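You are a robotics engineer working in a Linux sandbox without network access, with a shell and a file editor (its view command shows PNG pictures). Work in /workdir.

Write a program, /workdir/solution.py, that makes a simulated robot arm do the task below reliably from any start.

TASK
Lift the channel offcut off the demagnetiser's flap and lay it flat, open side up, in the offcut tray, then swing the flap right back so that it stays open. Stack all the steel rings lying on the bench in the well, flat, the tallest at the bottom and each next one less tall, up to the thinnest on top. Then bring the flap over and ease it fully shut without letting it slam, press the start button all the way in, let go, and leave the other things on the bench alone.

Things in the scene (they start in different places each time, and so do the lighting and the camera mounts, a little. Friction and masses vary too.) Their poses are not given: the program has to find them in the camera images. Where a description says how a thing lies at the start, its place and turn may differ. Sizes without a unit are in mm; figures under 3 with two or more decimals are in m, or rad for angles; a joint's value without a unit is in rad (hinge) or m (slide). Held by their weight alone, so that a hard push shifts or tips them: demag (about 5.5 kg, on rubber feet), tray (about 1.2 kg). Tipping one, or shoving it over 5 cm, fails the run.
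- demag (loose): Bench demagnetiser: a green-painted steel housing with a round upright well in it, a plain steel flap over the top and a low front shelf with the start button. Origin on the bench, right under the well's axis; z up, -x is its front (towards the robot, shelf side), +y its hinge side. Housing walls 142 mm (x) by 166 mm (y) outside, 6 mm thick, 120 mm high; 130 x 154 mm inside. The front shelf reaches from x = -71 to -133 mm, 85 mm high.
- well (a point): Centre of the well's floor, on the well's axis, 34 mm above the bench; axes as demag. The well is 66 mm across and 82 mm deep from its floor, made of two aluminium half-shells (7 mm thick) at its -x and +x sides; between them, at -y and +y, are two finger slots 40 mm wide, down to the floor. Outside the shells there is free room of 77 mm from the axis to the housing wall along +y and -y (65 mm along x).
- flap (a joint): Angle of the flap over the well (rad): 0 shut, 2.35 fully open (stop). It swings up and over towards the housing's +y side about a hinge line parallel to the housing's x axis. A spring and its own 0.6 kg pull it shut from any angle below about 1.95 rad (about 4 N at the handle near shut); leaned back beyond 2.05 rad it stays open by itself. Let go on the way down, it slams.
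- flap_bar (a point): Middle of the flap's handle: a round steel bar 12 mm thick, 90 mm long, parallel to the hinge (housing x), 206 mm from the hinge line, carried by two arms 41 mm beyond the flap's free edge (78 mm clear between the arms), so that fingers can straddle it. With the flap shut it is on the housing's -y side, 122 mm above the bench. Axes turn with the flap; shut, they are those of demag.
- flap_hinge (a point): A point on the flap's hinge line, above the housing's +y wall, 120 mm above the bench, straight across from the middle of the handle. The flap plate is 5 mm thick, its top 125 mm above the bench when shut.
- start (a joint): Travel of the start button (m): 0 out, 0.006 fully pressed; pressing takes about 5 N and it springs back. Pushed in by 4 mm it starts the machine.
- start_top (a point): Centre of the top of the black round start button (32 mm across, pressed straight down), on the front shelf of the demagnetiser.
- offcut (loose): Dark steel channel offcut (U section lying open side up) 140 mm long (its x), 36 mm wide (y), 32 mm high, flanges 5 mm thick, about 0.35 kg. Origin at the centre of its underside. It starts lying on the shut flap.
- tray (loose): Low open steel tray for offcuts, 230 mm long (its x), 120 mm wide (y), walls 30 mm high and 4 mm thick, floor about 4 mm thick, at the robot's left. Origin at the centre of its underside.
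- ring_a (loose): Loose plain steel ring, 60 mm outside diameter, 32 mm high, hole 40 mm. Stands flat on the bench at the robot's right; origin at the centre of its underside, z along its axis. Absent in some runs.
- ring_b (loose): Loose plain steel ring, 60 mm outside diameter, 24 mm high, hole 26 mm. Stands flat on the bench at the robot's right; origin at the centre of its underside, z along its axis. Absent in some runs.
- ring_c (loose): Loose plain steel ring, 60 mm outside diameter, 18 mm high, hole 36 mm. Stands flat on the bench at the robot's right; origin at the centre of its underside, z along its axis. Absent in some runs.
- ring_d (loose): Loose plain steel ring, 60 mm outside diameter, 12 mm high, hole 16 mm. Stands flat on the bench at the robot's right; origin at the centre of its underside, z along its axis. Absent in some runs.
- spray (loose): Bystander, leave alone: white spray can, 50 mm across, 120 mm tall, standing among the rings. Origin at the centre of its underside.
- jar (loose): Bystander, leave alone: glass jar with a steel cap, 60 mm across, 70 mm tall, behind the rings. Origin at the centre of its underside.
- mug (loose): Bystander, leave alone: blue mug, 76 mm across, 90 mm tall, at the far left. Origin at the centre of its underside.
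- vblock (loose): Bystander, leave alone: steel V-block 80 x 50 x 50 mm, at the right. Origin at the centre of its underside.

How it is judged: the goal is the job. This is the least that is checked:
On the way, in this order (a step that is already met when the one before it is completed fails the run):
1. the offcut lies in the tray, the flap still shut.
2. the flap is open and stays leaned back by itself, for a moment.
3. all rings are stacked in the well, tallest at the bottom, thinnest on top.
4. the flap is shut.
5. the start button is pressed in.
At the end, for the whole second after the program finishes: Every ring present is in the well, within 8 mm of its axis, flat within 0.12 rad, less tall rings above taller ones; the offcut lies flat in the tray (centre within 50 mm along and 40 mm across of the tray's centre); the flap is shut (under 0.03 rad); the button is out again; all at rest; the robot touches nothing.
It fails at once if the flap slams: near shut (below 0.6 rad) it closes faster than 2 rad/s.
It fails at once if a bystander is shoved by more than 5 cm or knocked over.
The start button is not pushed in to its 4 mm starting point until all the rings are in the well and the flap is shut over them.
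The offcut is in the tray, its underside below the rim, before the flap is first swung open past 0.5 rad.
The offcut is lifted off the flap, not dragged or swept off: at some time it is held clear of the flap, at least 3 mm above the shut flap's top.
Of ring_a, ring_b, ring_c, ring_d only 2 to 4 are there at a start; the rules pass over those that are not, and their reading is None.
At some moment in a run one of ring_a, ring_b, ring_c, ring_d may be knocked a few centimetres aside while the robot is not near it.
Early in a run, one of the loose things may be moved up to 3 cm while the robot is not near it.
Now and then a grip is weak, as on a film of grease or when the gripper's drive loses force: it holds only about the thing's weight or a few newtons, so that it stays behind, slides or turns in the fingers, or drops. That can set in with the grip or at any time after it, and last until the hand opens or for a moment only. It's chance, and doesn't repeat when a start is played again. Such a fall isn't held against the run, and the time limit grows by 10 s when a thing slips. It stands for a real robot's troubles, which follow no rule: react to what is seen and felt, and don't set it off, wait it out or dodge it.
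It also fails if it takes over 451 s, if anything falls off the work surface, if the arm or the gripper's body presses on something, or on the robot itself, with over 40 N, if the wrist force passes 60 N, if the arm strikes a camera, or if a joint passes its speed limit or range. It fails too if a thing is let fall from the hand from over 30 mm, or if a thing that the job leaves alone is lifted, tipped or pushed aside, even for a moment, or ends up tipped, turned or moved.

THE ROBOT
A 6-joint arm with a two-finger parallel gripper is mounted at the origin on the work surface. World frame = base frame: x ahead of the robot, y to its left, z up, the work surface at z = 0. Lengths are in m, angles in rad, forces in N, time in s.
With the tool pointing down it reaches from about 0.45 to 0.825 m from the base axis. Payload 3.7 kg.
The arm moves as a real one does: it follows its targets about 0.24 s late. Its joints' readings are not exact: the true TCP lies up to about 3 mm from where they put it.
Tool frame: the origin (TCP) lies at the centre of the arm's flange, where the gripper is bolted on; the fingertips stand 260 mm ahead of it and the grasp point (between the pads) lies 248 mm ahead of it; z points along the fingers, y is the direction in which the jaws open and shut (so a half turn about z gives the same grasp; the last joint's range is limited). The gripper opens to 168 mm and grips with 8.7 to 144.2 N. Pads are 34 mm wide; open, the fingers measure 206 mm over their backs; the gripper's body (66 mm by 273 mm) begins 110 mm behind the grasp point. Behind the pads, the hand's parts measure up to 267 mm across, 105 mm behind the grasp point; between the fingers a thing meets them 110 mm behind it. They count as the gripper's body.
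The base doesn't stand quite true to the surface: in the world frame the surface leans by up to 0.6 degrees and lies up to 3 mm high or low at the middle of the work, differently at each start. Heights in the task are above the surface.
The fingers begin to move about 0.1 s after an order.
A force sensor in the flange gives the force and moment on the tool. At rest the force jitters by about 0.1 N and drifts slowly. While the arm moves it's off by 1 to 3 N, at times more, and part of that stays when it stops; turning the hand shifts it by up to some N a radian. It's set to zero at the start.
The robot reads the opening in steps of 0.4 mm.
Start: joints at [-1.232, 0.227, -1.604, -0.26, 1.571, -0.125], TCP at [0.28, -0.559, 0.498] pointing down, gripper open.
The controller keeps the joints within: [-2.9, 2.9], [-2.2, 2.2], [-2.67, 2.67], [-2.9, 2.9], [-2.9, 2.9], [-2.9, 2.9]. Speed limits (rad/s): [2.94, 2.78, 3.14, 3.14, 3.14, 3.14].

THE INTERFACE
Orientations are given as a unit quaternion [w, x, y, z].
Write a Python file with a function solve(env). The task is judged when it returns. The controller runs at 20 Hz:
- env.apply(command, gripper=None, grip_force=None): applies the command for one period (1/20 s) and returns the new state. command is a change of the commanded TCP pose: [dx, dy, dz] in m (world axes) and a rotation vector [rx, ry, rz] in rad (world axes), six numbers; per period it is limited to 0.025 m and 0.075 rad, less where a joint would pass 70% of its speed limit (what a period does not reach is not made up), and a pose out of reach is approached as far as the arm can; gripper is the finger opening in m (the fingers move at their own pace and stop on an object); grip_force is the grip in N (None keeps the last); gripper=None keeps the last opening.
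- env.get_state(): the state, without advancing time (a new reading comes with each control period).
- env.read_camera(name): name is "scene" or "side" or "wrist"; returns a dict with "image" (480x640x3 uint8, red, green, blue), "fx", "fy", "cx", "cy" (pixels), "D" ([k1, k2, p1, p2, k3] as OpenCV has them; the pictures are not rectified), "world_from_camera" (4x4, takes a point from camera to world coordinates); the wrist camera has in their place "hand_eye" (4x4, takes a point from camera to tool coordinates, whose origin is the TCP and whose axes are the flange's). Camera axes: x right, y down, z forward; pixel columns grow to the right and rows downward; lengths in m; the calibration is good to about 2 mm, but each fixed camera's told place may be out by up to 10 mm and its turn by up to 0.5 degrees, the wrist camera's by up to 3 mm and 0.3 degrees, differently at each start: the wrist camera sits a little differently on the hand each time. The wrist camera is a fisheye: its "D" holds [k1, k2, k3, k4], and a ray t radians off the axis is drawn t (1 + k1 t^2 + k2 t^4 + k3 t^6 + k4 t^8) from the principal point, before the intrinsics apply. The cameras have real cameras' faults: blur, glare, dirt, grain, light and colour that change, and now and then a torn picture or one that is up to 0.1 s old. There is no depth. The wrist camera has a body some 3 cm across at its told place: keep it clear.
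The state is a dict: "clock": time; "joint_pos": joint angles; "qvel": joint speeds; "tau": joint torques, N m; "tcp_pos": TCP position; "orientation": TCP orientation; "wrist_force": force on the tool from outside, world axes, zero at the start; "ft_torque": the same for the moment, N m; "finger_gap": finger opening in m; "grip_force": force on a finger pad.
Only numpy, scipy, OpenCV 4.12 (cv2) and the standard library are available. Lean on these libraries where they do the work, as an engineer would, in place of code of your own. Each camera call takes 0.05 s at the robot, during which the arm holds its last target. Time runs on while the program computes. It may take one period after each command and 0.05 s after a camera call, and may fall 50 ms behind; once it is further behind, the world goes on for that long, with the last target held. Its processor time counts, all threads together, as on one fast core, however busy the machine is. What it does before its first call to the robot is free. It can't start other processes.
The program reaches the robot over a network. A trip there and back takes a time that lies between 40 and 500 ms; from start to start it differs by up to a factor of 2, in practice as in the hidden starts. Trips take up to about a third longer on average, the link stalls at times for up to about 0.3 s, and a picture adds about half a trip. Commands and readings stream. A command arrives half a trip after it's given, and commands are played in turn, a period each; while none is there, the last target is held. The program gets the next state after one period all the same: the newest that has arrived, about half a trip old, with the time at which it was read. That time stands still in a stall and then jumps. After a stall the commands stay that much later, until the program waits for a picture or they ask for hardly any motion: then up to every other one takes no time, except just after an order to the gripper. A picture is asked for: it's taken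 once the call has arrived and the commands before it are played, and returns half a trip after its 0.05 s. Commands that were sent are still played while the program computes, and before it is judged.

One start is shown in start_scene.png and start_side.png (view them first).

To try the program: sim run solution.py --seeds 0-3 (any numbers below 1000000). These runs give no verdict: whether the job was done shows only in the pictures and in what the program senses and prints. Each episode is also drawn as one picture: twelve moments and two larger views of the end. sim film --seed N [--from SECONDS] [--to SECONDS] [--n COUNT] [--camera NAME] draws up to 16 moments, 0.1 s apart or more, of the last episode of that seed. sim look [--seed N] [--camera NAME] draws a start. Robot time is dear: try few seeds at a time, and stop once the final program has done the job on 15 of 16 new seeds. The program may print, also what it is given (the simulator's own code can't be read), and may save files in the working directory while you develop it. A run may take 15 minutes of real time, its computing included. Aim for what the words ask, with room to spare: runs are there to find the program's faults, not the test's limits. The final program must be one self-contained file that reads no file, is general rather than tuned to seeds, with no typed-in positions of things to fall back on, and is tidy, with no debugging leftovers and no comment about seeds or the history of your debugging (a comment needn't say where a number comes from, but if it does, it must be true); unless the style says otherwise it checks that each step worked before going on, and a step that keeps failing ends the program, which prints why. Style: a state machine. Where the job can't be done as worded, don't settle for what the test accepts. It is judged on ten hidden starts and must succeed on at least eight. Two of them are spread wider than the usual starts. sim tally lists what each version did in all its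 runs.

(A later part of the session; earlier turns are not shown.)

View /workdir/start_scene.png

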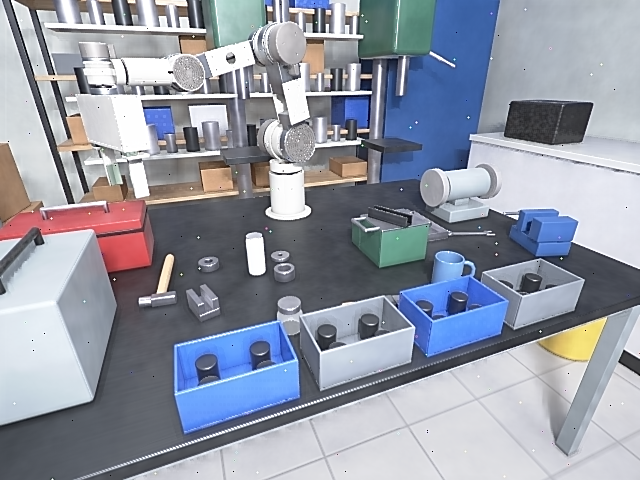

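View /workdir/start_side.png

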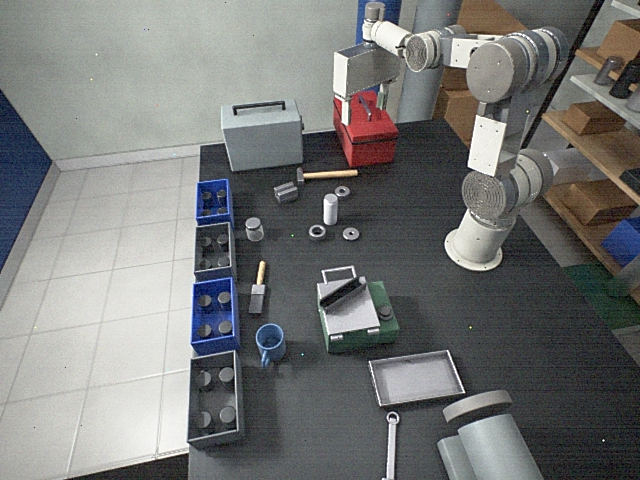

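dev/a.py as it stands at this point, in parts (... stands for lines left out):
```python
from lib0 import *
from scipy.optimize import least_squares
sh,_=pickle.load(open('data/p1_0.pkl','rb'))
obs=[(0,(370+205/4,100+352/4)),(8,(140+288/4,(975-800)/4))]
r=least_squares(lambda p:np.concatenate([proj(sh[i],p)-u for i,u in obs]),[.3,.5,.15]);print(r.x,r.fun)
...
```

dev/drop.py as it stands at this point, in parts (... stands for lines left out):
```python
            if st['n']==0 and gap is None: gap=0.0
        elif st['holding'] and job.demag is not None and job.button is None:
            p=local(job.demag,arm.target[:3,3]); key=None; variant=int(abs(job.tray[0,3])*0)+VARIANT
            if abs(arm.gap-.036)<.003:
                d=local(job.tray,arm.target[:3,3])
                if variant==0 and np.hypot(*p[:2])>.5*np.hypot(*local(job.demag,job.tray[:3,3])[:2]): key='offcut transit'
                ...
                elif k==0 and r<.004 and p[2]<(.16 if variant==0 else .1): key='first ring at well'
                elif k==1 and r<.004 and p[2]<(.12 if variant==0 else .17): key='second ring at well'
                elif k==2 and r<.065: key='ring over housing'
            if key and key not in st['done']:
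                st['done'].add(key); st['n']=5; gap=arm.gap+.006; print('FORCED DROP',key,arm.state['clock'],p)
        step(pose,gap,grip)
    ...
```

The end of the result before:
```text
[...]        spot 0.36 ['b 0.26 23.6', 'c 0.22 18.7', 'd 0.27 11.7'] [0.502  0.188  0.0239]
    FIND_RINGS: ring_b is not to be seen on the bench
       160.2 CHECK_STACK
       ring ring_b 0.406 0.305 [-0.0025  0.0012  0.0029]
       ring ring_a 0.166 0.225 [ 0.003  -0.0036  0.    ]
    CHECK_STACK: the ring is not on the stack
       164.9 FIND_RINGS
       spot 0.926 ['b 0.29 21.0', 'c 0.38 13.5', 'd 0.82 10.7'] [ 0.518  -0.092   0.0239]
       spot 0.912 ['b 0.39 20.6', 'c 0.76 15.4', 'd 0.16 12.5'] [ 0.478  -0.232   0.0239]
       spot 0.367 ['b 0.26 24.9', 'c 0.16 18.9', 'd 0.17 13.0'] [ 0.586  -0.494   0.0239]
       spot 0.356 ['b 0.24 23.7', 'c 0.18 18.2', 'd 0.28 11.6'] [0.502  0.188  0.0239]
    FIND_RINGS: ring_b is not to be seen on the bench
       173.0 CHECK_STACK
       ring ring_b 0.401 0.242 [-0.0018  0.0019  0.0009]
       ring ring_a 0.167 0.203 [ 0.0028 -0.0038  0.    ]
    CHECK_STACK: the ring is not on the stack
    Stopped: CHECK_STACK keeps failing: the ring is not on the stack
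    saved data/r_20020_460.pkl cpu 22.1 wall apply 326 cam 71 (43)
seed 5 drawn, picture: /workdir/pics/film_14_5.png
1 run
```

```bash
cd /workdir; cat > dev/a.py <<'E'
from ld import *
ims=[]
for f,ts in (('19843_457',(35,38)),('19772_456',(35,38,41)),('20020_460',(36,119,139))):
    sh=pickle.load(open(f'data/r_{f}.pkl','rb'))[0]
    for t in ts:
        s=min(sh,key=lambda s:abs(s['state']['clock']-t))
        ims.append(cv2.resize(gam(s['image'][110:300,235:425,::-1].copy()),(480,480),interpolation=cv2.INTER_CUBIC))
sheet(ims)
E
python3 dev/a.py; python3 dev/lg.py data/r_20020_460.pkl 135:137.3:3
```

View /workdir/pics/m.png

View /workdir/pics/film_14_5.png

```text
135.01 [609.9 -33.  152.2] [0. 0. 0.] [0. 0. 0.] 59.4 16.0
135.13 [599.6 -12.9 152.8] [ 1.1 -0.7 -0.3] [0.07 0.03 0.02] 59.4 16.0
135.30 [581.3  21.8 153.5] [0.4 1.2 0.4] [0.11 0.12 0.06] 59.4 16.0
135.43 [565.4  51.3 153.8] [-0.5  0.6 -0.5] [0.17 0.16 0.08] 59.4 16.0
135.57 [545.6  87.5 154.1] [-1.4 -0.3  0.4] [0.23 0.21 0.09] 59.4 16.0
135.74 [525.4 123.9 154.2] [-1.5 -0.2 -1.7] [0.25 0.25 0.11] 59.4 16.0
135.89 [511.1 149.1 154.1] [-1.8 -0.3 -0.3] [0.31 0.35 0.14] 59.4 16.0
136.03 [504.1 162.2 154.3] [-2.   0.6  4.8] [0.23 0.25 0.14] 64.4 0.0
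136.18 [501.3 166.1 153.5] [-1.5 -0.3  4.5] [0.11 0.24 0.15] 65.5 0.0
136.35 [500.1 167.2 152.9] [-1.1 -0.6  4.6] [0.09 0.19 0.11] 46.1 0.0
136.50 [499.8 167.9 152.9] [-1.2 -0.5  4.8] [0.09 0.18 0.14] 22.9 0.0
136.61 [499.7 168.2 153. ] [-1.  -0.8  4.6] [0.08 0.18 0.13] 6.1 0.0
```

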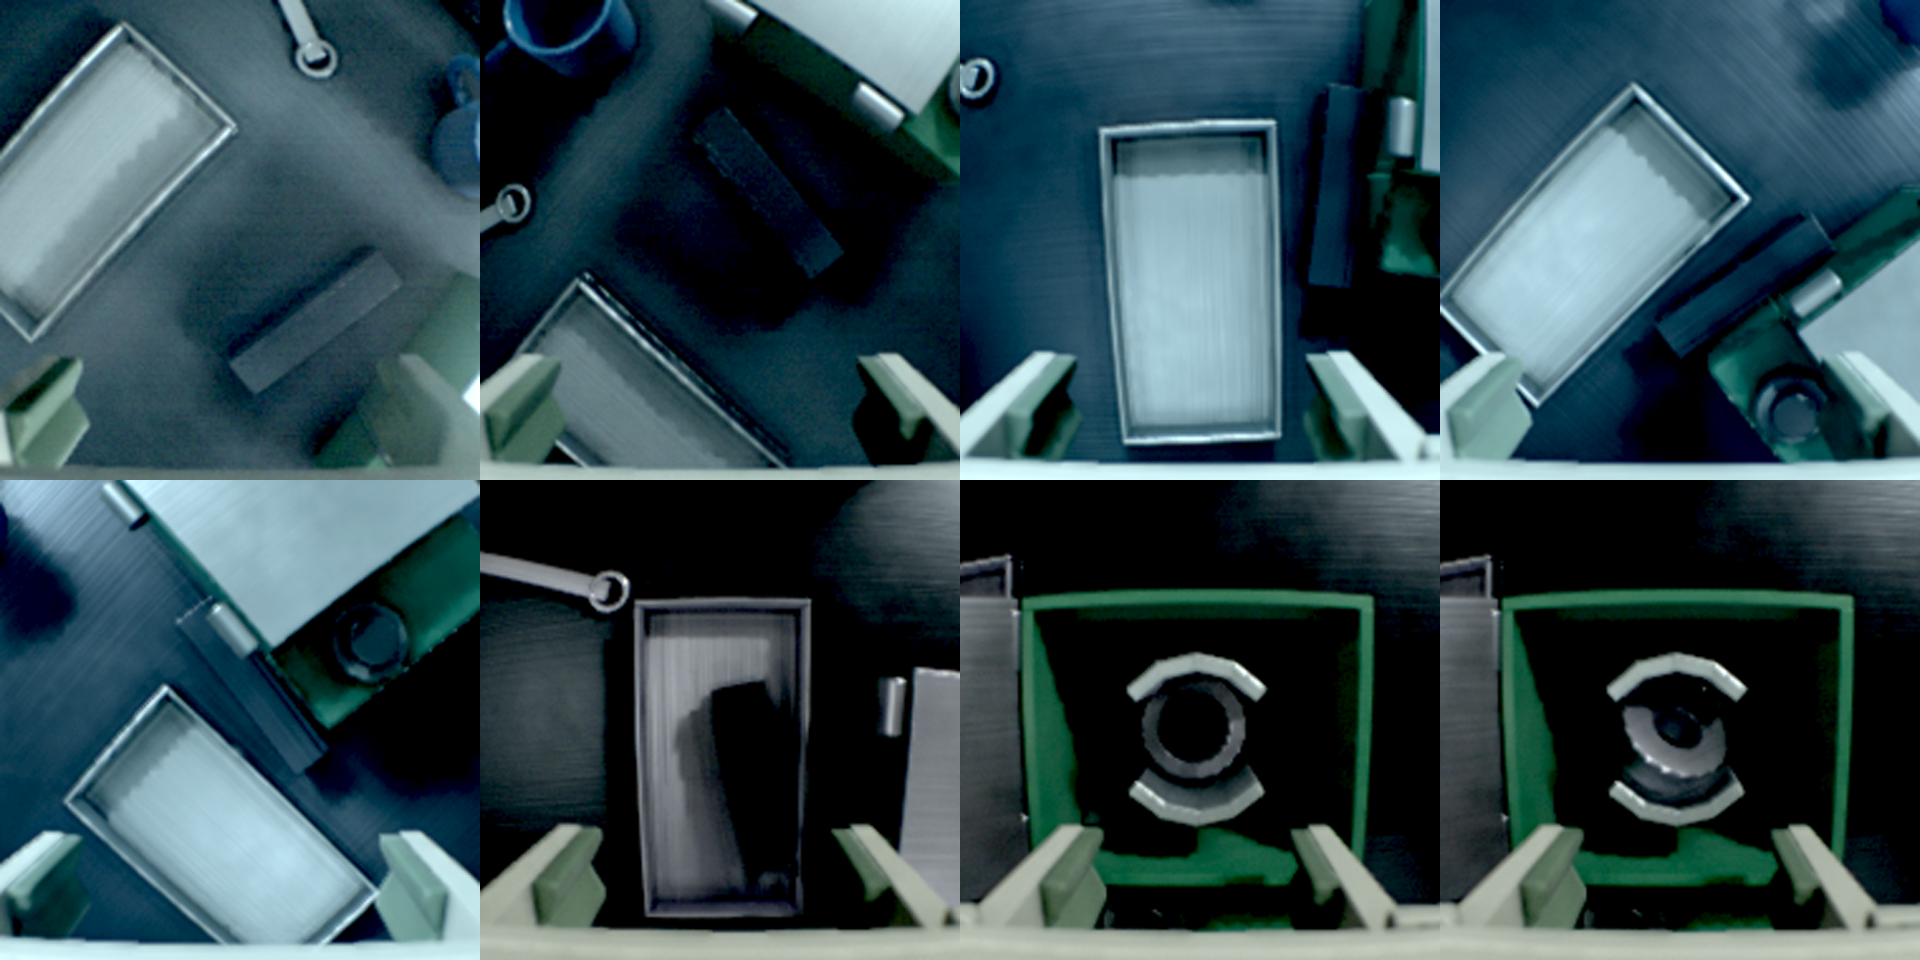

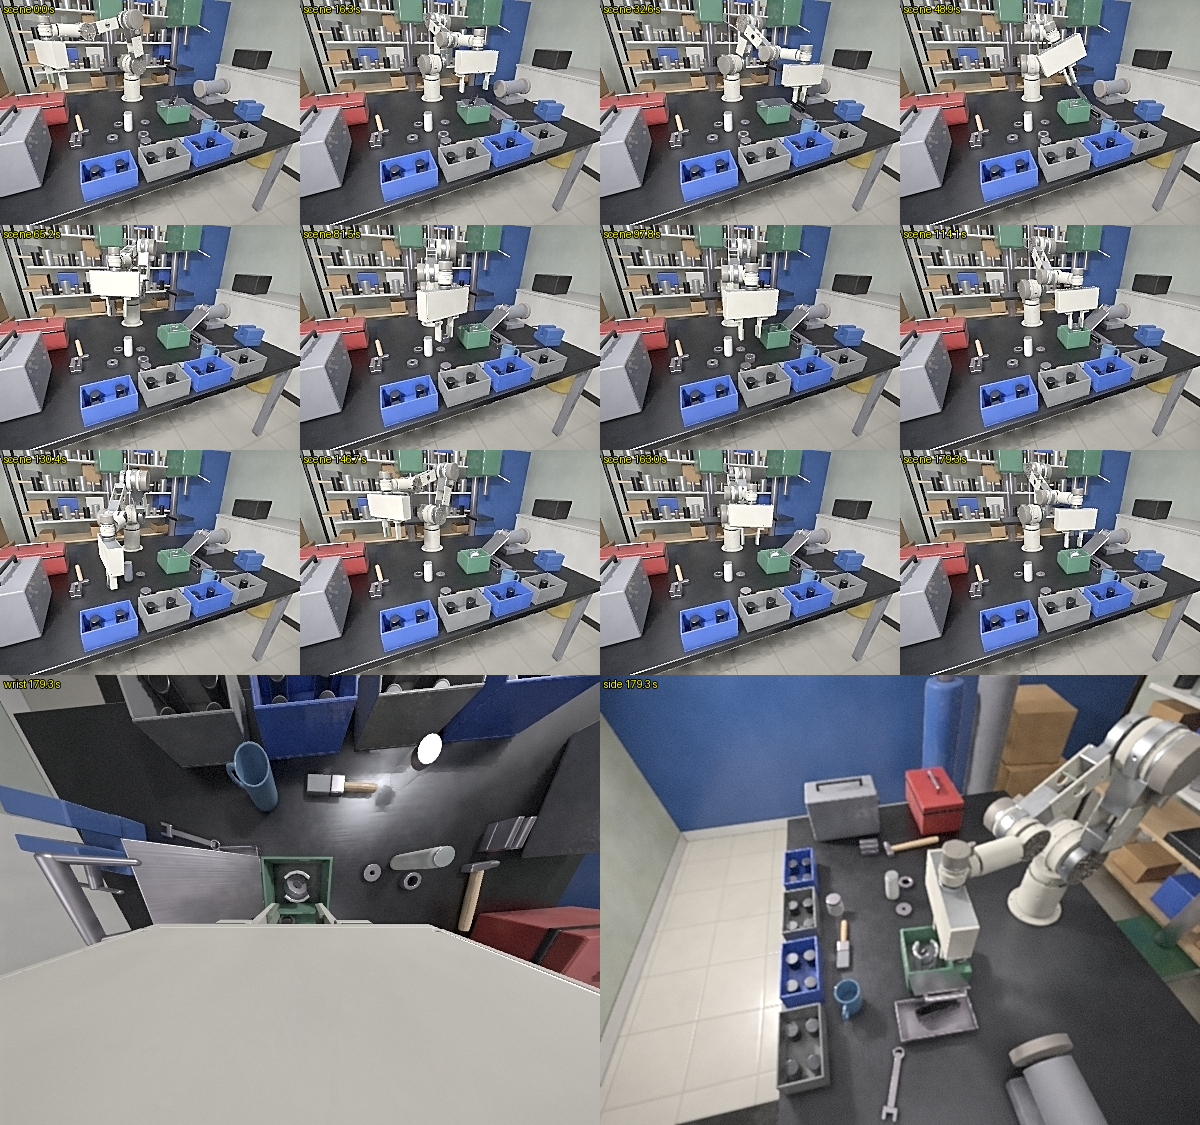

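```bash
cd /workdir; mkdir -p looks; time (for s in $(seq 100 139); do f=$(sim look --seed $s --camera side | sed 's/.*: //'); mv $f looks/$s.png; done)
cat > dev/a.py <<'E'
from lib0 import *
sh,_=pickle.load(open('data/p1_0.pkl','rb'))
ims=[]
for s in range(100,140):
    c=dict(sh[1]); c['image']=cv2.imread(f'looks/{s}.png')[:,:,::-1]
    im=ortho(c,.03,(.55,0),(.36,.68),.0035); im=gam(im,.8); cv2.putText(im,str(s),(2,14),0,.5,(0,255,255),1); ims.append(im)
cv2.imwrite('pics/m.png',np.vstack([np.hstack(ims[i:i+5]) for i in range(0,40,5)]))
E
python3 dev/a.py
```

View /workdir/pics/m.png

```text

real	2m46.529s
user	0m2.150s
sys	0m0.951s
```

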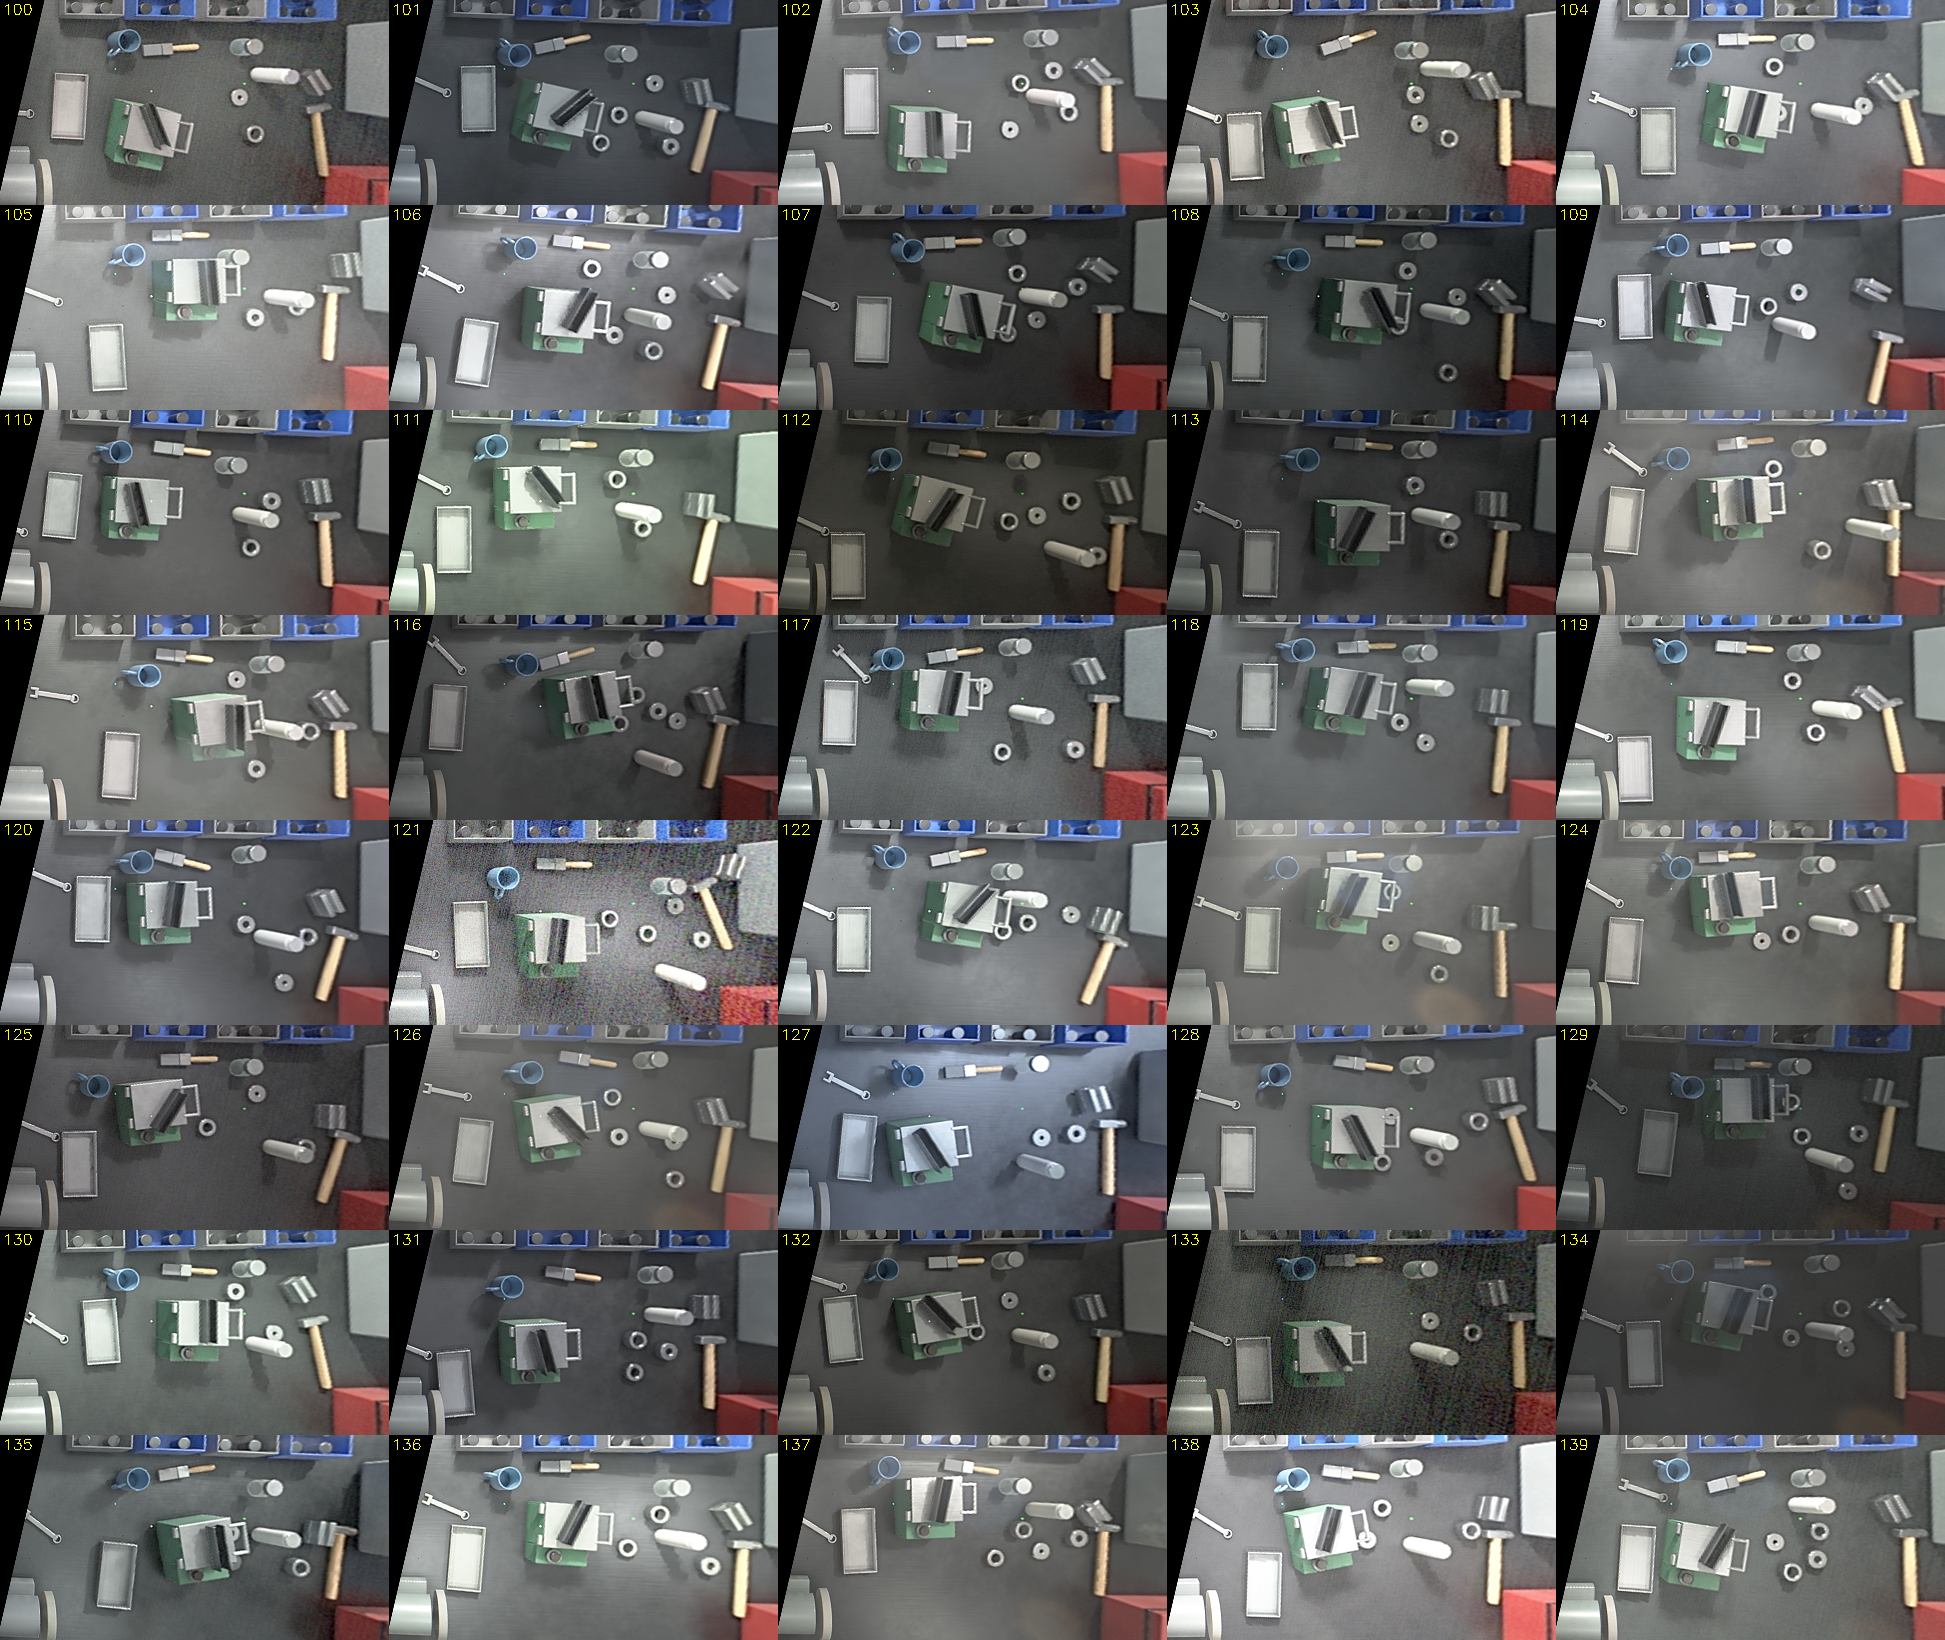

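```bash
cd /workdir; cp solution.py dev/sol_v3.py; python3 - <<'E'
s=open('solution.py').read()
def rep(a,b,n=1):
    global s
    assert s.count(a)>=1,a
    if n==1: assert s.count(a)==1,a
    s=s.replace(a,b)
def between(a,b,new):
    global s
    assert s.count(a)==1,a
    i=s.index(a); j=s.index(b,i); s=s[:i]+new+s[j:]
rep("OFFCUT_WIDTH, OFFCUT_HEIGHT = 0.036, 0.032","OFFCUT_LENGTH, OFFCUT_HEIGHT = 0.140, 0.032")
rep("OFFCUT_GRASP = 0.014 ","OFFCUT_GRASP = 0.009 ")
rep('"ring_a": 0.012, "ring_b": 0.008','"ring_a": 0.010, "ring_b": 0.008')
rep("RING_OPENING = 0.080\n","OFFCUT_OPENING, RING_OPENING = 0.166, 0.080\n")
rep('''        self.green = cv2.transform(image, np.array([[-0.5, 1.0, -0.5]]))
''','''        red, green, blue = cv2.split(image)
        self.green = green - (red + blue) / 2
        self.redness = (red - np.maximum(green, blue)) / (red + 20)
''')
between("def find_tray(","def find_ring(views",'''def find_tray(views, z, centre, radius, yaws):
    plan = Plan(views, z, centre, radius + 0.13, 0.003)
    score, pose = plan.best(lambda yaw: plan.match(TRAY, yaw), yaws, plan.near(centre, radius))
    pose, support = fit_outline(views, TRAY, pose, (0.004, 0.004, 0, 0, 0, 0.03))
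    trace("tray match", score, support)
    return pose if score > 0.15 and support > 0.3 else None


def find_offcut(views, z, centre, radius):
    """The offcut lying on a bright surface at height z."""
    top, floor = (Plan(views, z + height, centre, radius + 0.08) for height in (OFFCUT_HEIGHT, 0.005))

    def score_at(yaw):
        return (0.35 * top.match(OFFCUT_SIDES, yaw) + 0.2 * floor.match(OFFCUT_ENDS, yaw)
                + 0.4 * np.minimum(floor.dark_channel(yaw), 1.5))

    score, pose = top.best(score_at, ALL_TURNS, top.near(centre, radius))
    pose, support = fit_outline(views, OFFCUT, pose, (0.004, 0.004, 0, 0, 0, 0.05))
    trace("offcut", score, support, pose[:3, 3], yaw_of(pose))
    return pose if score > 0.45 and support > 0.4 else None


''')
rep('''def find_button(''','''def find_toolbox(views, bench, centre, half):
    """Points that the red toolbox may fill at the height of the gripper's body, as (points, radius)."""
    plan = Plan([], bench + 0.13, centre, half, 0.008)
    red, seen = np.ones_like(plan.cover, bool), np.zeros_like(plan.cover, bool)
    for view in views:
        uv = view.project(plan.points)
        visible = view.sample(view.free, uv) > 0
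        red &= ~visible | (view.sample(view.redness, uv) > 0.35)
        seen |= visible
    solid = cv2.morphologyEx((red & seen).astype(np.uint8), cv2.MORPH_OPEN, np.ones((3, 3), np.uint8)) > 0
    return [(plan.points[solid], 0.01)] if solid.any() else []


def find_button(''')
rep('''def grasp_yaw(views, centre, discs, demag):''','''def grasp_yaw(views, centre, obstacles, demag):''')
rep('''    discs are the known round things as (position of the top, radius). Edges in
    the pictures stand for all the other things."""''','''    obstacles are the known things as (points of the top, radius round them).
    Edges in the pictures stand for all the other things."""''')
rep("in [*discs, (housing, 0.0)]","in [*obstacles, (housing, 0.0)]")
rep("grasp_yaw(self.views, top, self.neighbours(), self.demag)","grasp_yaw(self.views, top, self.neighbours() + self.toolbox, self.demag)")
rep("grasp_yaw([*self.views, view], top, self.neighbours(), self.demag)","grasp_yaw([*self.views, view], top, self.neighbours() + self.toolbox, self.demag)")
rep("        self.bystanders = []\n","        self.bystanders = []      # (position of the top, radius)\n        self.toolbox = []\n")
rep("        self.bystanders = find_bystanders(self.views, *region, self.rings)\n","        self.bystanders = find_bystanders(self.views, *region, self.rings)\n        self.toolbox = find_toolbox(self.views, *region)\n")
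between("        self.last_apart = None ","\n    @property\n    def flange","")
rep('''        if self.gap > 0.03:
            self.last_apart = np.array(self.state["tcp_pos"])
''','')
rep("        self.offcut_spot = None   # where to look for it\n","")
rep("        self.offcut_spot = flap[:3, 3]\n","")
rep("        self.offcut, _ = find_offcut(views, flap[2, 3], flap[:3, 3], 0.07)","        self.offcut = find_offcut(views, flap[2, 3], flap[:3, 3], 0.07)")
rep("find_tray(self.views, TRAY_RIM, (0.55, 0.42), (0.34, 0.32), ALL_TURNS)","find_tray(self.views, TRAY_RIM, (0.5, 0.38), 0.25, ALL_TURNS)")
between("    def over_tray(","    def holds(",'''    def over_tray(self, z):
        """The hand with its body along the tray, where it needs no room beside it, and the camera to the right."""
        return hand_pose((*self.tray[:2, 3], self.bench + z), yaw_of(self.tray) - np.pi / 2)

''')
between("    def check_offcut_held(","    def fit_flap(","")
between("    def find_offcut(self):","    def open_flap(",'''    def find_offcut(self):
        arm = self.arm
        arm.rise_to(self.bench + 0.2)
        arm.jaws(OFFCUT_OPENING, wait=False)
        view = arm.look_from(self.over_demag(0, 0.06, 0.2, -np.pi / 2))
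        self.fit_flap([view])
        self.offcut = find_offcut([view], self.bench + FLAP_TOP, self.demag[:3, 3], 0.08)
        if self.offcut is None:
            raise Setback("the offcut is not lying on the flap", State.CHECK_OFFCUT)
        return State.GRASP_OFFCUT

    def grasp_offcut(self):
        """Takes the offcut by its ends."""
        arm, flap = self.arm, self.bench + FLAP_TOP

        def across(offcut, z):
            return hand_pose((*offcut[:2, 3], z), nearest_half_turn(yaw_of(offcut) + np.pi / 2, -0.8))

        arm.jaws(OFFCUT_OPENING, wait=False)
        view = arm.look_from(across(self.offcut, flap + 0.055) @ frame((-0.07, 0, 0)))
        offcut = find_offcut([view], flap, self.offcut[:3, 3], 0.04)
        if offcut is None:
            raise Setback("the offcut is not where it was seen", State.FIND_OFFCUT)
        arm.move(across(offcut, flap + 0.045), tolerance=0.002)
        if not arm.glide(across(offcut, flap + OFFCUT_GRASP), 0.05, limit=10):
            raise Setback("a finger met something on its way down", State.FIND_OFFCUT)
        arm.settle()
        arm.jaws(0.0)
        if not self.holds(OFFCUT_LENGTH):
            arm.jaws(OFFCUT_OPENING)
            raise Setback("the fingers did not close on the offcut", State.FIND_OFFCUT)
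        arm.move(shifted(arm.target, (0, 0, OFFCUT_HEIGHT)), 0.06, 0.001)
        if not self.holds(OFFCUT_LENGTH):
            raise Setback("the offcut slipped out of the fingers", State.FIND_OFFCUT)
        return State.PLACE_OFFCUT

    def place_offcut(self):
        arm = self.arm
        above_rim = TRAY_RIM + OFFCUT_GRASP + 0.02

        def check_held():
            if not self.holds(OFFCUT_LENGTH):
                raise Setback("the offcut slipped out of the fingers", State.CHECK_OFFCUT)

        arm.glide(self.over_tray(arm.target[2, 3] - self.bench), 0.3)
        check_held()
        arm.glide(self.over_tray(above_rim), 0.15, limit=15)
        arm.settle()
        check_held()
        tray = find_tray([arm.look()], self.bench + TRAY_RIM, self.tray[:3, 3], 0.042,
                         yaw_of(self.tray) + np.linspace(-0.28, 0.28, 17))
        if tray is None:
            arm.rise_to(arm.target[2, 3] + 0.06)
            tray = find_tray([arm.look_from(arm.target)], self.bench + TRAY_RIM, self.tray[:3, 3], 0.05, ALL_TURNS)
        if tray is None:
            raise Setback("the tray is not to be seen")
        trace("tray", 1000 * local(self.tray, tray[:3, 3]))
        self.tray = tray
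        arm.glide(self.over_tray(above_rim), 0.15)
        rest = self.over_tray(TRAY_FLOOR + OFFCUT_GRASP)
        self.lower(rest, OFFCUT_LENGTH, OFFCUT_HEIGHT, OFFCUT_GRASP, 0.0035)
        check_held()
        if arm.target[2, 3] > rest[2, 3] + 0.02:
            arm.rise_to(self.bench + above_rim)
            raise Setback("the offcut met something above the tray's floor")
        arm.jaws(OFFCUT_LENGTH + 0.012)
        return State.CHECK_OFFCUT

    def check_offcut(self):
        arm = self.arm
        arm.rise_to(self.bench + 0.23)
        arm.jaws(0.12, wait=False)
        view = arm.look_from(hand_pose((*self.tray[:2, 3], self.bench + 0.23), yaw_of(self.tray)))
        offcut = find_offcut([view], self.bench + TRAY_FLOOR, self.tray[:3, 3], 0.055)
        if offcut is None or box_distance(local(self.tray, offcut[:3, 3]), (0.045, 0.036)) > 0:
            raise Setback("the offcut is not lying flat in the tray", State.FIND_OFFCUT)
        return State.OPEN_FLAP

''')
# taking a badly seated ring out again
rep("    CHECK_STACK = auto()\n","    CHECK_STACK = auto()\n    TAKE_RING_OUT = auto()\n")
rep('''        if not (seen or self.seated):
            raise Setback("the ring is not on the stack", State.FIND_RINGS)
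''','''        if not (seen or self.seated):
            if score > rival + 0.1 and score > 0.2 or self.stack and max(score, rival) < 0.25 or self.not_on_bench:
                raise Setback("the ring is not lying flat on the stack", State.TAKE_RING_OUT)
            raise Setback("the ring is not in the well", State.FIND_RINGS)
''')
rep("        self.ring, self.seated = None, False\n","        self.ring, self.seated, self.not_on_bench = None, False, False\n")
rep("        self.seated = False       # it was felt to stand on the stack\n","        self.home = None          # where its top was when it was taken\n        self.seated = False       # it was felt to stand on the stack\n        self.not_on_bench = False    # it is lost, and the bench has been searched for it\n")
rep('''        if missing:
''','''        self.not_on_bench = self.ring in missing
        if missing:
''')
rep("State.CHECK_STACK if missing[0] == self.ring else None","State.CHECK_STACK if self.not_on_bench and self.home is not None else None")
rep("        self.rings[name] = found\n        top = found[:3, 3]\n","        self.rings[name] = found\n        top = self.home = found[:3, 3]\n")
rep("        self.rings.pop(name, None)\n        self.ring, self.seated, self.not_on_bench = None, False, False\n","        self.rings.pop(name, None)\n        self.ring = self.home = None\n        self.seated = self.not_on_bench = False\n")
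rep('''        arm, name = self.arm, self.ring
        top = self.rings[name][:3, 3]
        rest = hand_pose(''','''        arm, name, top = self.arm, self.ring, self.home
        rest = hand_pose(''')
rep('''        arm.rise_to(self.bench + 0.15)
        return State.AIM_AT_RING
''','''        arm.rise_to(self.bench + 0.15)
        self.rings[name] = planar(*top)
        return State.AIM_AT_RING
''')
rep('''    def close_flap(self):''','''    def take_ring_out(self):
        """Grips a ring that lies askew in the well through the finger slots, and lifts it out."""
        arm, name = self.arm, self.ring
        z = WELL_FLOOR + sum(map(RING_HEIGHT.get, self.stack)) + RING_GRASP[name]
        roll = roll_clear_of_flap(z)
        self.not_on_bench = False
        arm.jaws(0.084)
        arm.move(self.over_demag(0, 0, RIM_Z + 0.015, roll=roll))
        if not arm.glide(self.over_demag(0, 0, z + RING_RADIUS * np.sin(roll), roll=roll), 0.015, limit=6):
            raise Setback("a finger met something in the slots", State.CHECK_STACK)
        arm.settle()
        arm.jaws(0.0)
        if not self.holds(2 * RING_RADIUS):
            arm.jaws(0.072)
            raise Setback("no ring is between the fingers", State.FIND_RINGS)
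        arm.move(self.over_demag(0, 0, CARRY_Z + 0.02, roll=roll), 0.05, 0.002)
        if not self.holds(2 * RING_RADIUS):
            raise Setback("the ring slipped out of the fingers", State.CHECK_STACK)
        return State.SET_RING_DOWN

    def close_flap(self):''')
open('solution.py','w').write(s)
E
cat > dev/a.py <<'E'
from ld import *; from solution import *; import solution as S, glob
S.trace=lambda *a:None
ims=[]
for f in ['18308_498','19006_936','19080_938','19111_937','19145_934']:
    V=loadr(f'data/r_{f}.pkl',View); sv=[v for v in V if abs(v.tool[2,3]-.48)<.002][:3]
    tb=find_toolbox(sv,0,(.52,-.25),(.34,.45)); P=tb[0][0] if tb else np.zeros((0,3))
    im=ortho(sv[2],np.eye(4),.13,(.4,-.42),.25,380)
    for p in P: cv2.circle(im,(round((.25-p[1]-.42)*758),round((.25-p[0]+.4)*758)),1,(0,255,0),-1)
    ims.append(im); print(len(P),P[np.linalg.norm(P[:,:2]-(.4,-.35),axis=1).argmin()] if len(P) else '')
sheet(ims,5)
E
python3 dev/a.py
python3 - <<'E'
s=open('/workdir/dev/drop.py').read()
a=s.index("            if abs(arm.gap-.036)"); b=s.index("            if key and")
s=s[:a]+'''            if abs(arm.gap-.059)<.004 and job.ring and job.home is not None:
                k=len(job.stack); r=np.hypot(*p[:2])
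                if k==0 and r<.004 and p[2]<.17 and variant==0: key='first ring arriving'
                elif k==1 and r<.004 and p[2]<.17: key='second ring arriving'
'''+s[b:]
s+='''
_cs=Job.check_stack
def _check(s):
    r=_cs(s); return State.DONE if len(s.stack)==2 else r
Job.check_stack=_check
'''
open('/workdir/dev/drop.py','w').write(s)
E
(cat solution.py; echo VARIANT=0; cat dev/drop.py dev/rec.py) > dev/run_a.py; (cat solution.py; echo VARIANT=1; cat dev/drop.py dev/rec.py) > dev/run_b.py
sim run dev/run_a.py --seeds 131 > a.log 2>&1 & sim run dev/run_b.py --seeds 5 > b.log 2>&1 & dev/go.sh 112 > c.log 2>&1; wait; cat a.log b.log c.log | grep -v spot
```

View /workdir/pics/m.png

```text
seed 131: stopped at 37.59 s: the arm or the gripper's body pressed on something with over 40 N (gripper body/arm wrist3 on grinder_c3) (37.59 s, 1.7 s of it while the program computed)
  peaks (forces smoothed over 0.04 s; joint_speed as a share of its limit): {'wrist_N': 39.5, 'joint_speed': 0.44}
  printed:
       0.0 FIND_MACHINE
       flap match 0.685 0.645
       10.3 CALIBRATE
       flap match 0.651 0.591
       calibration [ 0.1572 -1.5039 -3.5467 -1.126   1.914   0.5111  0.6457 -0.7621  0.575  -0.9674 -1.5964 -0.3095  0.339 ] 0.919
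       offcut 0.988 0.706 [0.5069 0.1957 0.1535]
       21.9 GRASP_OFFCUT
       offcut 0.734 0.774 [0.5067 0.1956 0.1535]
       31.6 PLACE_OFFCUT
       tray [-4.1344  0.0311 -3.5467]
    Traceback (most recent call last):
      File "/workdir/dev/run_a.py", line 1249, in solve
        try: _solve(e)
             ~~~~~~^^^
      File "/workdir/dev/run_a.py", line 1202, in solve
        Job(env).run()
        ~~~~~~~~~~~~^^
      File "/workdir/dev/run_a.py", line 746, in run
        state = getattr(self, state.name.lower())()
      File "/workdir/dev/run_a.py", line 962, in place_offcut
        self.lower(self.over_tray(0, TRAY_FLOOR + OFFCUT_GRASP), OFFCUT_WIDTH, OFFCUT_HEIGHT, OFFCUT_GRASP, 0.0035)
        ~~~~~~~~~~^^^^^^^^^^^^^^^^^^^^^^^^^^^^^^^^^^^^^^^^^^^^^^^^^^^^^^^^^^^^^^^^^^^^^^^^^^^^^^^^^^^^^^^^^^^^^^^^^
      File "/workdir/dev/run_a.py", line 847, in lower
        arm.settle(0.001)
        ~~~~~~~~~~^^^^^^^
      File "/workdir/dev/run_a.py", line 553, in settle
        self.step()
        ~~~~~~~~~^^
      File "/workdir/dev/run_a.py", line 1222, in hooked
        step(pose,gap,grip)
        ~~~~^^^^^^^^^^^^^^^
      File "/workdir/dev/run_a.py", line 541, in step
        self.state = self.env.apply(np.r_[shift, turn], gripper=gap, grip_force=grip)
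                     ~~~~~~~~~~~~~~^^^^^^^^^^^^^^^^^^^^^^^^^^^^^^^^^^^^^^^^^^^^^^^^^^
      File "/workdir/dev/run_a.py", line 1240, in apply
        t=_tm.time(); st=s.e.apply(c,gripper=gripper,grip_force=grip_force); s.ta+=_tm.time()-t; s.log.append(dict(st,cmd=np.array(c),g=gripper)); return st
                         ~~~~~~~~~^^^^^^^^^^^^^^^^^^^^^^^^^^^^^^^^^^^^^^^^^
    Over: ended
    
    saved data/r_20790_484.pkl cpu 4.5 wall apply 49 cam 12 (7)
seed 131 drawn, picture: /workdir/pics/film_15_131.png
1 run
seed 5: ran (87.88 s, 3.0 s of it while the program computed)
  peaks (forces smoothed over 0.04 s; joint_speed as a share of its limit): {'wrist_N': 19.47, 'joint_speed': 0.44}
  printed:
       0.0 FIND_MACHINE
       flap match 0.651 0.57
       9.9 CALIBRATE
       flap match 0.678 0.655
       calibration [-0.6515  1.6275 -1.206  -0.0009  1.5284 -1.5972  0.4082 -1.5715 -0.7836 -1.934  -0.8127 -2.0453 -2.1167] 0.924
       offcut 0.96 0.836 [0.4794 0.1635 0.1558]
       20.8 GRASP_OFFCUT
       offcut 0.944 1.0 [0.4797 0.1636 0.1558]
       28.7 PLACE_OFFCUT
       tray [-2.6153  1.7599 -1.206 ]
       lowered True 1.854 0.036
       42.2 CHECK_OFFCUT
       offcut 0.71 0.477 [0.5171 0.3527 0.0348]
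       45.4 OPEN_FLAP
       flap match 0.714 0.67
       flap 0.976 [ 0.0921 -0.0921  0.2826] -0.005
       65.2 MEASURE_WELL
       well 0.948 [ -0.1691  -0.2597 116.8684] -0.0
       67.9 FIND_RINGS
       bystander 0.855 [ 0.544  -0.186   0.1199]
       bystander 0.688 [ 0.782  -0.158   0.0699]
       76.2 AIM_AT_RING
       ring ring_a 0.981 1.0 [-0.0012  0.0027  0.    ]
       ring ring_d 0.032 0.066 [ 0.0613 -0.0213  0.    ]
       80.9 GRASP_RING
       ring ring_a 0.978 1.0 [-0.0003 -0.0003  0.    ]
    Traceback (most recent call last):
      File "/workdir/dev/run_b.py", line 1249, in solve
        try: _solve(e)
             ~~~~~~^^^
      File "/workdir/dev/run_b.py", line 1202, in solve
        Job(env).run()
        ~~~~~~~~~~~~^^
      File "/workdir/dev/run_b.py", line 746, in run
        state = getattr(self, state.name.lower())()
      File "/workdir/dev/run_b.py", line 1067, in grasp_ring
        arm.jaws(0.0)
        ~~~~~~~~^^^^^
      File "/workdir/dev/run_b.py", line 614, in jaws
        self.step()
        ~~~~~~~~~^^
      File "/workdir/dev/run_b.py", line 1216, in hooked
        if abs(arm.gap-.059)<.004 and job.ring and job.home is not None:
                                                   ^^^^^^^^
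    AttributeError: 'Job' object has no attribute 'home'
    
    saved data/r_20871_491.pkl cpu 9.1 wall apply 120 cam 19 (15)
seed 5 drawn, picture: /workdir/pics/film_17_5.png
1 run
seed 112: stopped at 38.37 s: the arm or the gripper's body pressed on something with over 40 N (gripper body/arm wrist3 on grinder_c3) (38.37 s, 1.23 s of it while the program computed)
  peaks (forces smoothed over 0.04 s; joint_speed as a share of its limit): {'wrist_N': 39.71, 'joint_speed': 0.46}
  printed:
       0.0 FIND_MACHINE
       flap match 0.679 0.681
       10.8 CALIBRATE
       flap match 0.645 0.65
       calibration [ 1.1418  0.5207 -4.5397  0.5594  0.5231 -5.0141  0.5537 -0.1083 -1.7935  0.2408 -0.6632 -1.3205  1.095 ] 0.912
       offcut 0.932 0.757 [0.5741 0.1615 0.1525]
       22.5 GRASP_OFFCUT
       offcut 0.856 0.956 [0.573  0.1615 0.1525]
       31.9 PLACE_OFFCUT
       tray [-3.0778  2.8403 -4.5397]
    Traceback (most recent call last):
      File "/workdir/dev/run.py", line 1221, in solve
        try: _solve(e)
             ~~~~~~^^^
      File "/workdir/dev/run.py", line 1202, in solve
        Job(env).run()
        ~~~~~~~~~~~~^^
      File "/workdir/dev/run.py", line 746, in run
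        state = getattr(self, state.name.lower())()
      File "/workdir/dev/run.py", line 962, in place_offcut
        self.lower(self.over_tray(0, TRAY_FLOOR + OFFCUT_GRASP), OFFCUT_WIDTH, OFFCUT_HEIGHT, OFFCUT_GRASP, 0.0035)
        ~~~~~~~~~~^^^^^^^^^^^^^^^^^^^^^^^^^^^^^^^^^^^^^^^^^^^^^^^^^^^^^^^^^^^^^^^^^^^^^^^^^^^^^^^^^^^^^^^^^^^^^^^^^
      File "/workdir/dev/run.py", line 839, in lower
        free = arm.glide(shifted(rest, (0, 0, top + margin)), 0.05, limit=12)
      File "/workdir/dev/run.py", line 565, in glide
        self.step(shifted(start, u * shift) @ frame(rotvec=u * turn))
        ~~~~~~~~~^^^^^^^^^^^^^^^^^^^^^^^^^^^^^^^^^^^^^^^^^^^^^^^^^^^^
      File "/workdir/dev/run.py", line 541, in step
        self.state = self.env.apply(np.r_[shift, turn], gripper=gap, grip_force=grip)
                     ~~~~~~~~~~~~~~^^^^^^^^^^^^^^^^^^^^^^^^^^^^^^^^^^^^^^^^^^^^^^^^^^
      File "/workdir/dev/run.py", line 1212, in apply
        t=_tm.time(); st=s.e.apply(c,gripper=gripper,grip_force=grip_force); s.ta+=_tm.time()-t; s.log.append(dict(st,cmd=np.array(c),g=gripper)); return st
                         ~~~~~~~~~^^^^^^^^^^^^^^^^^^^^^^^^^^^^^^^^^^^^^^^^^
    Over: ended
    
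    saved data/r_20792_487.pkl cpu 4.5 wall apply 50 cam 13 (7)
seed 112 drawn, picture: /workdir/pics/film_16_112.png
1 run

real	1m12.010s
user	0m0.044s
sys	0m0.008s
Traceback (most recent call last):
  File "<stdin>", line 43, in <module>
  File "<stdin>", line 5, in rep
AssertionError: def find_button(
Traceback (most recent call last):
  File "/workdir/dev/a.py", line 6, in <module>
    tb=find_toolbox(sv,0,(.52,-.25),(.34,.45)); P=tb[0][0] if tb else np.zeros((0,3))
       ^^^^^^^^^^^^
NameError: name 'find_toolbox' is not defined
```

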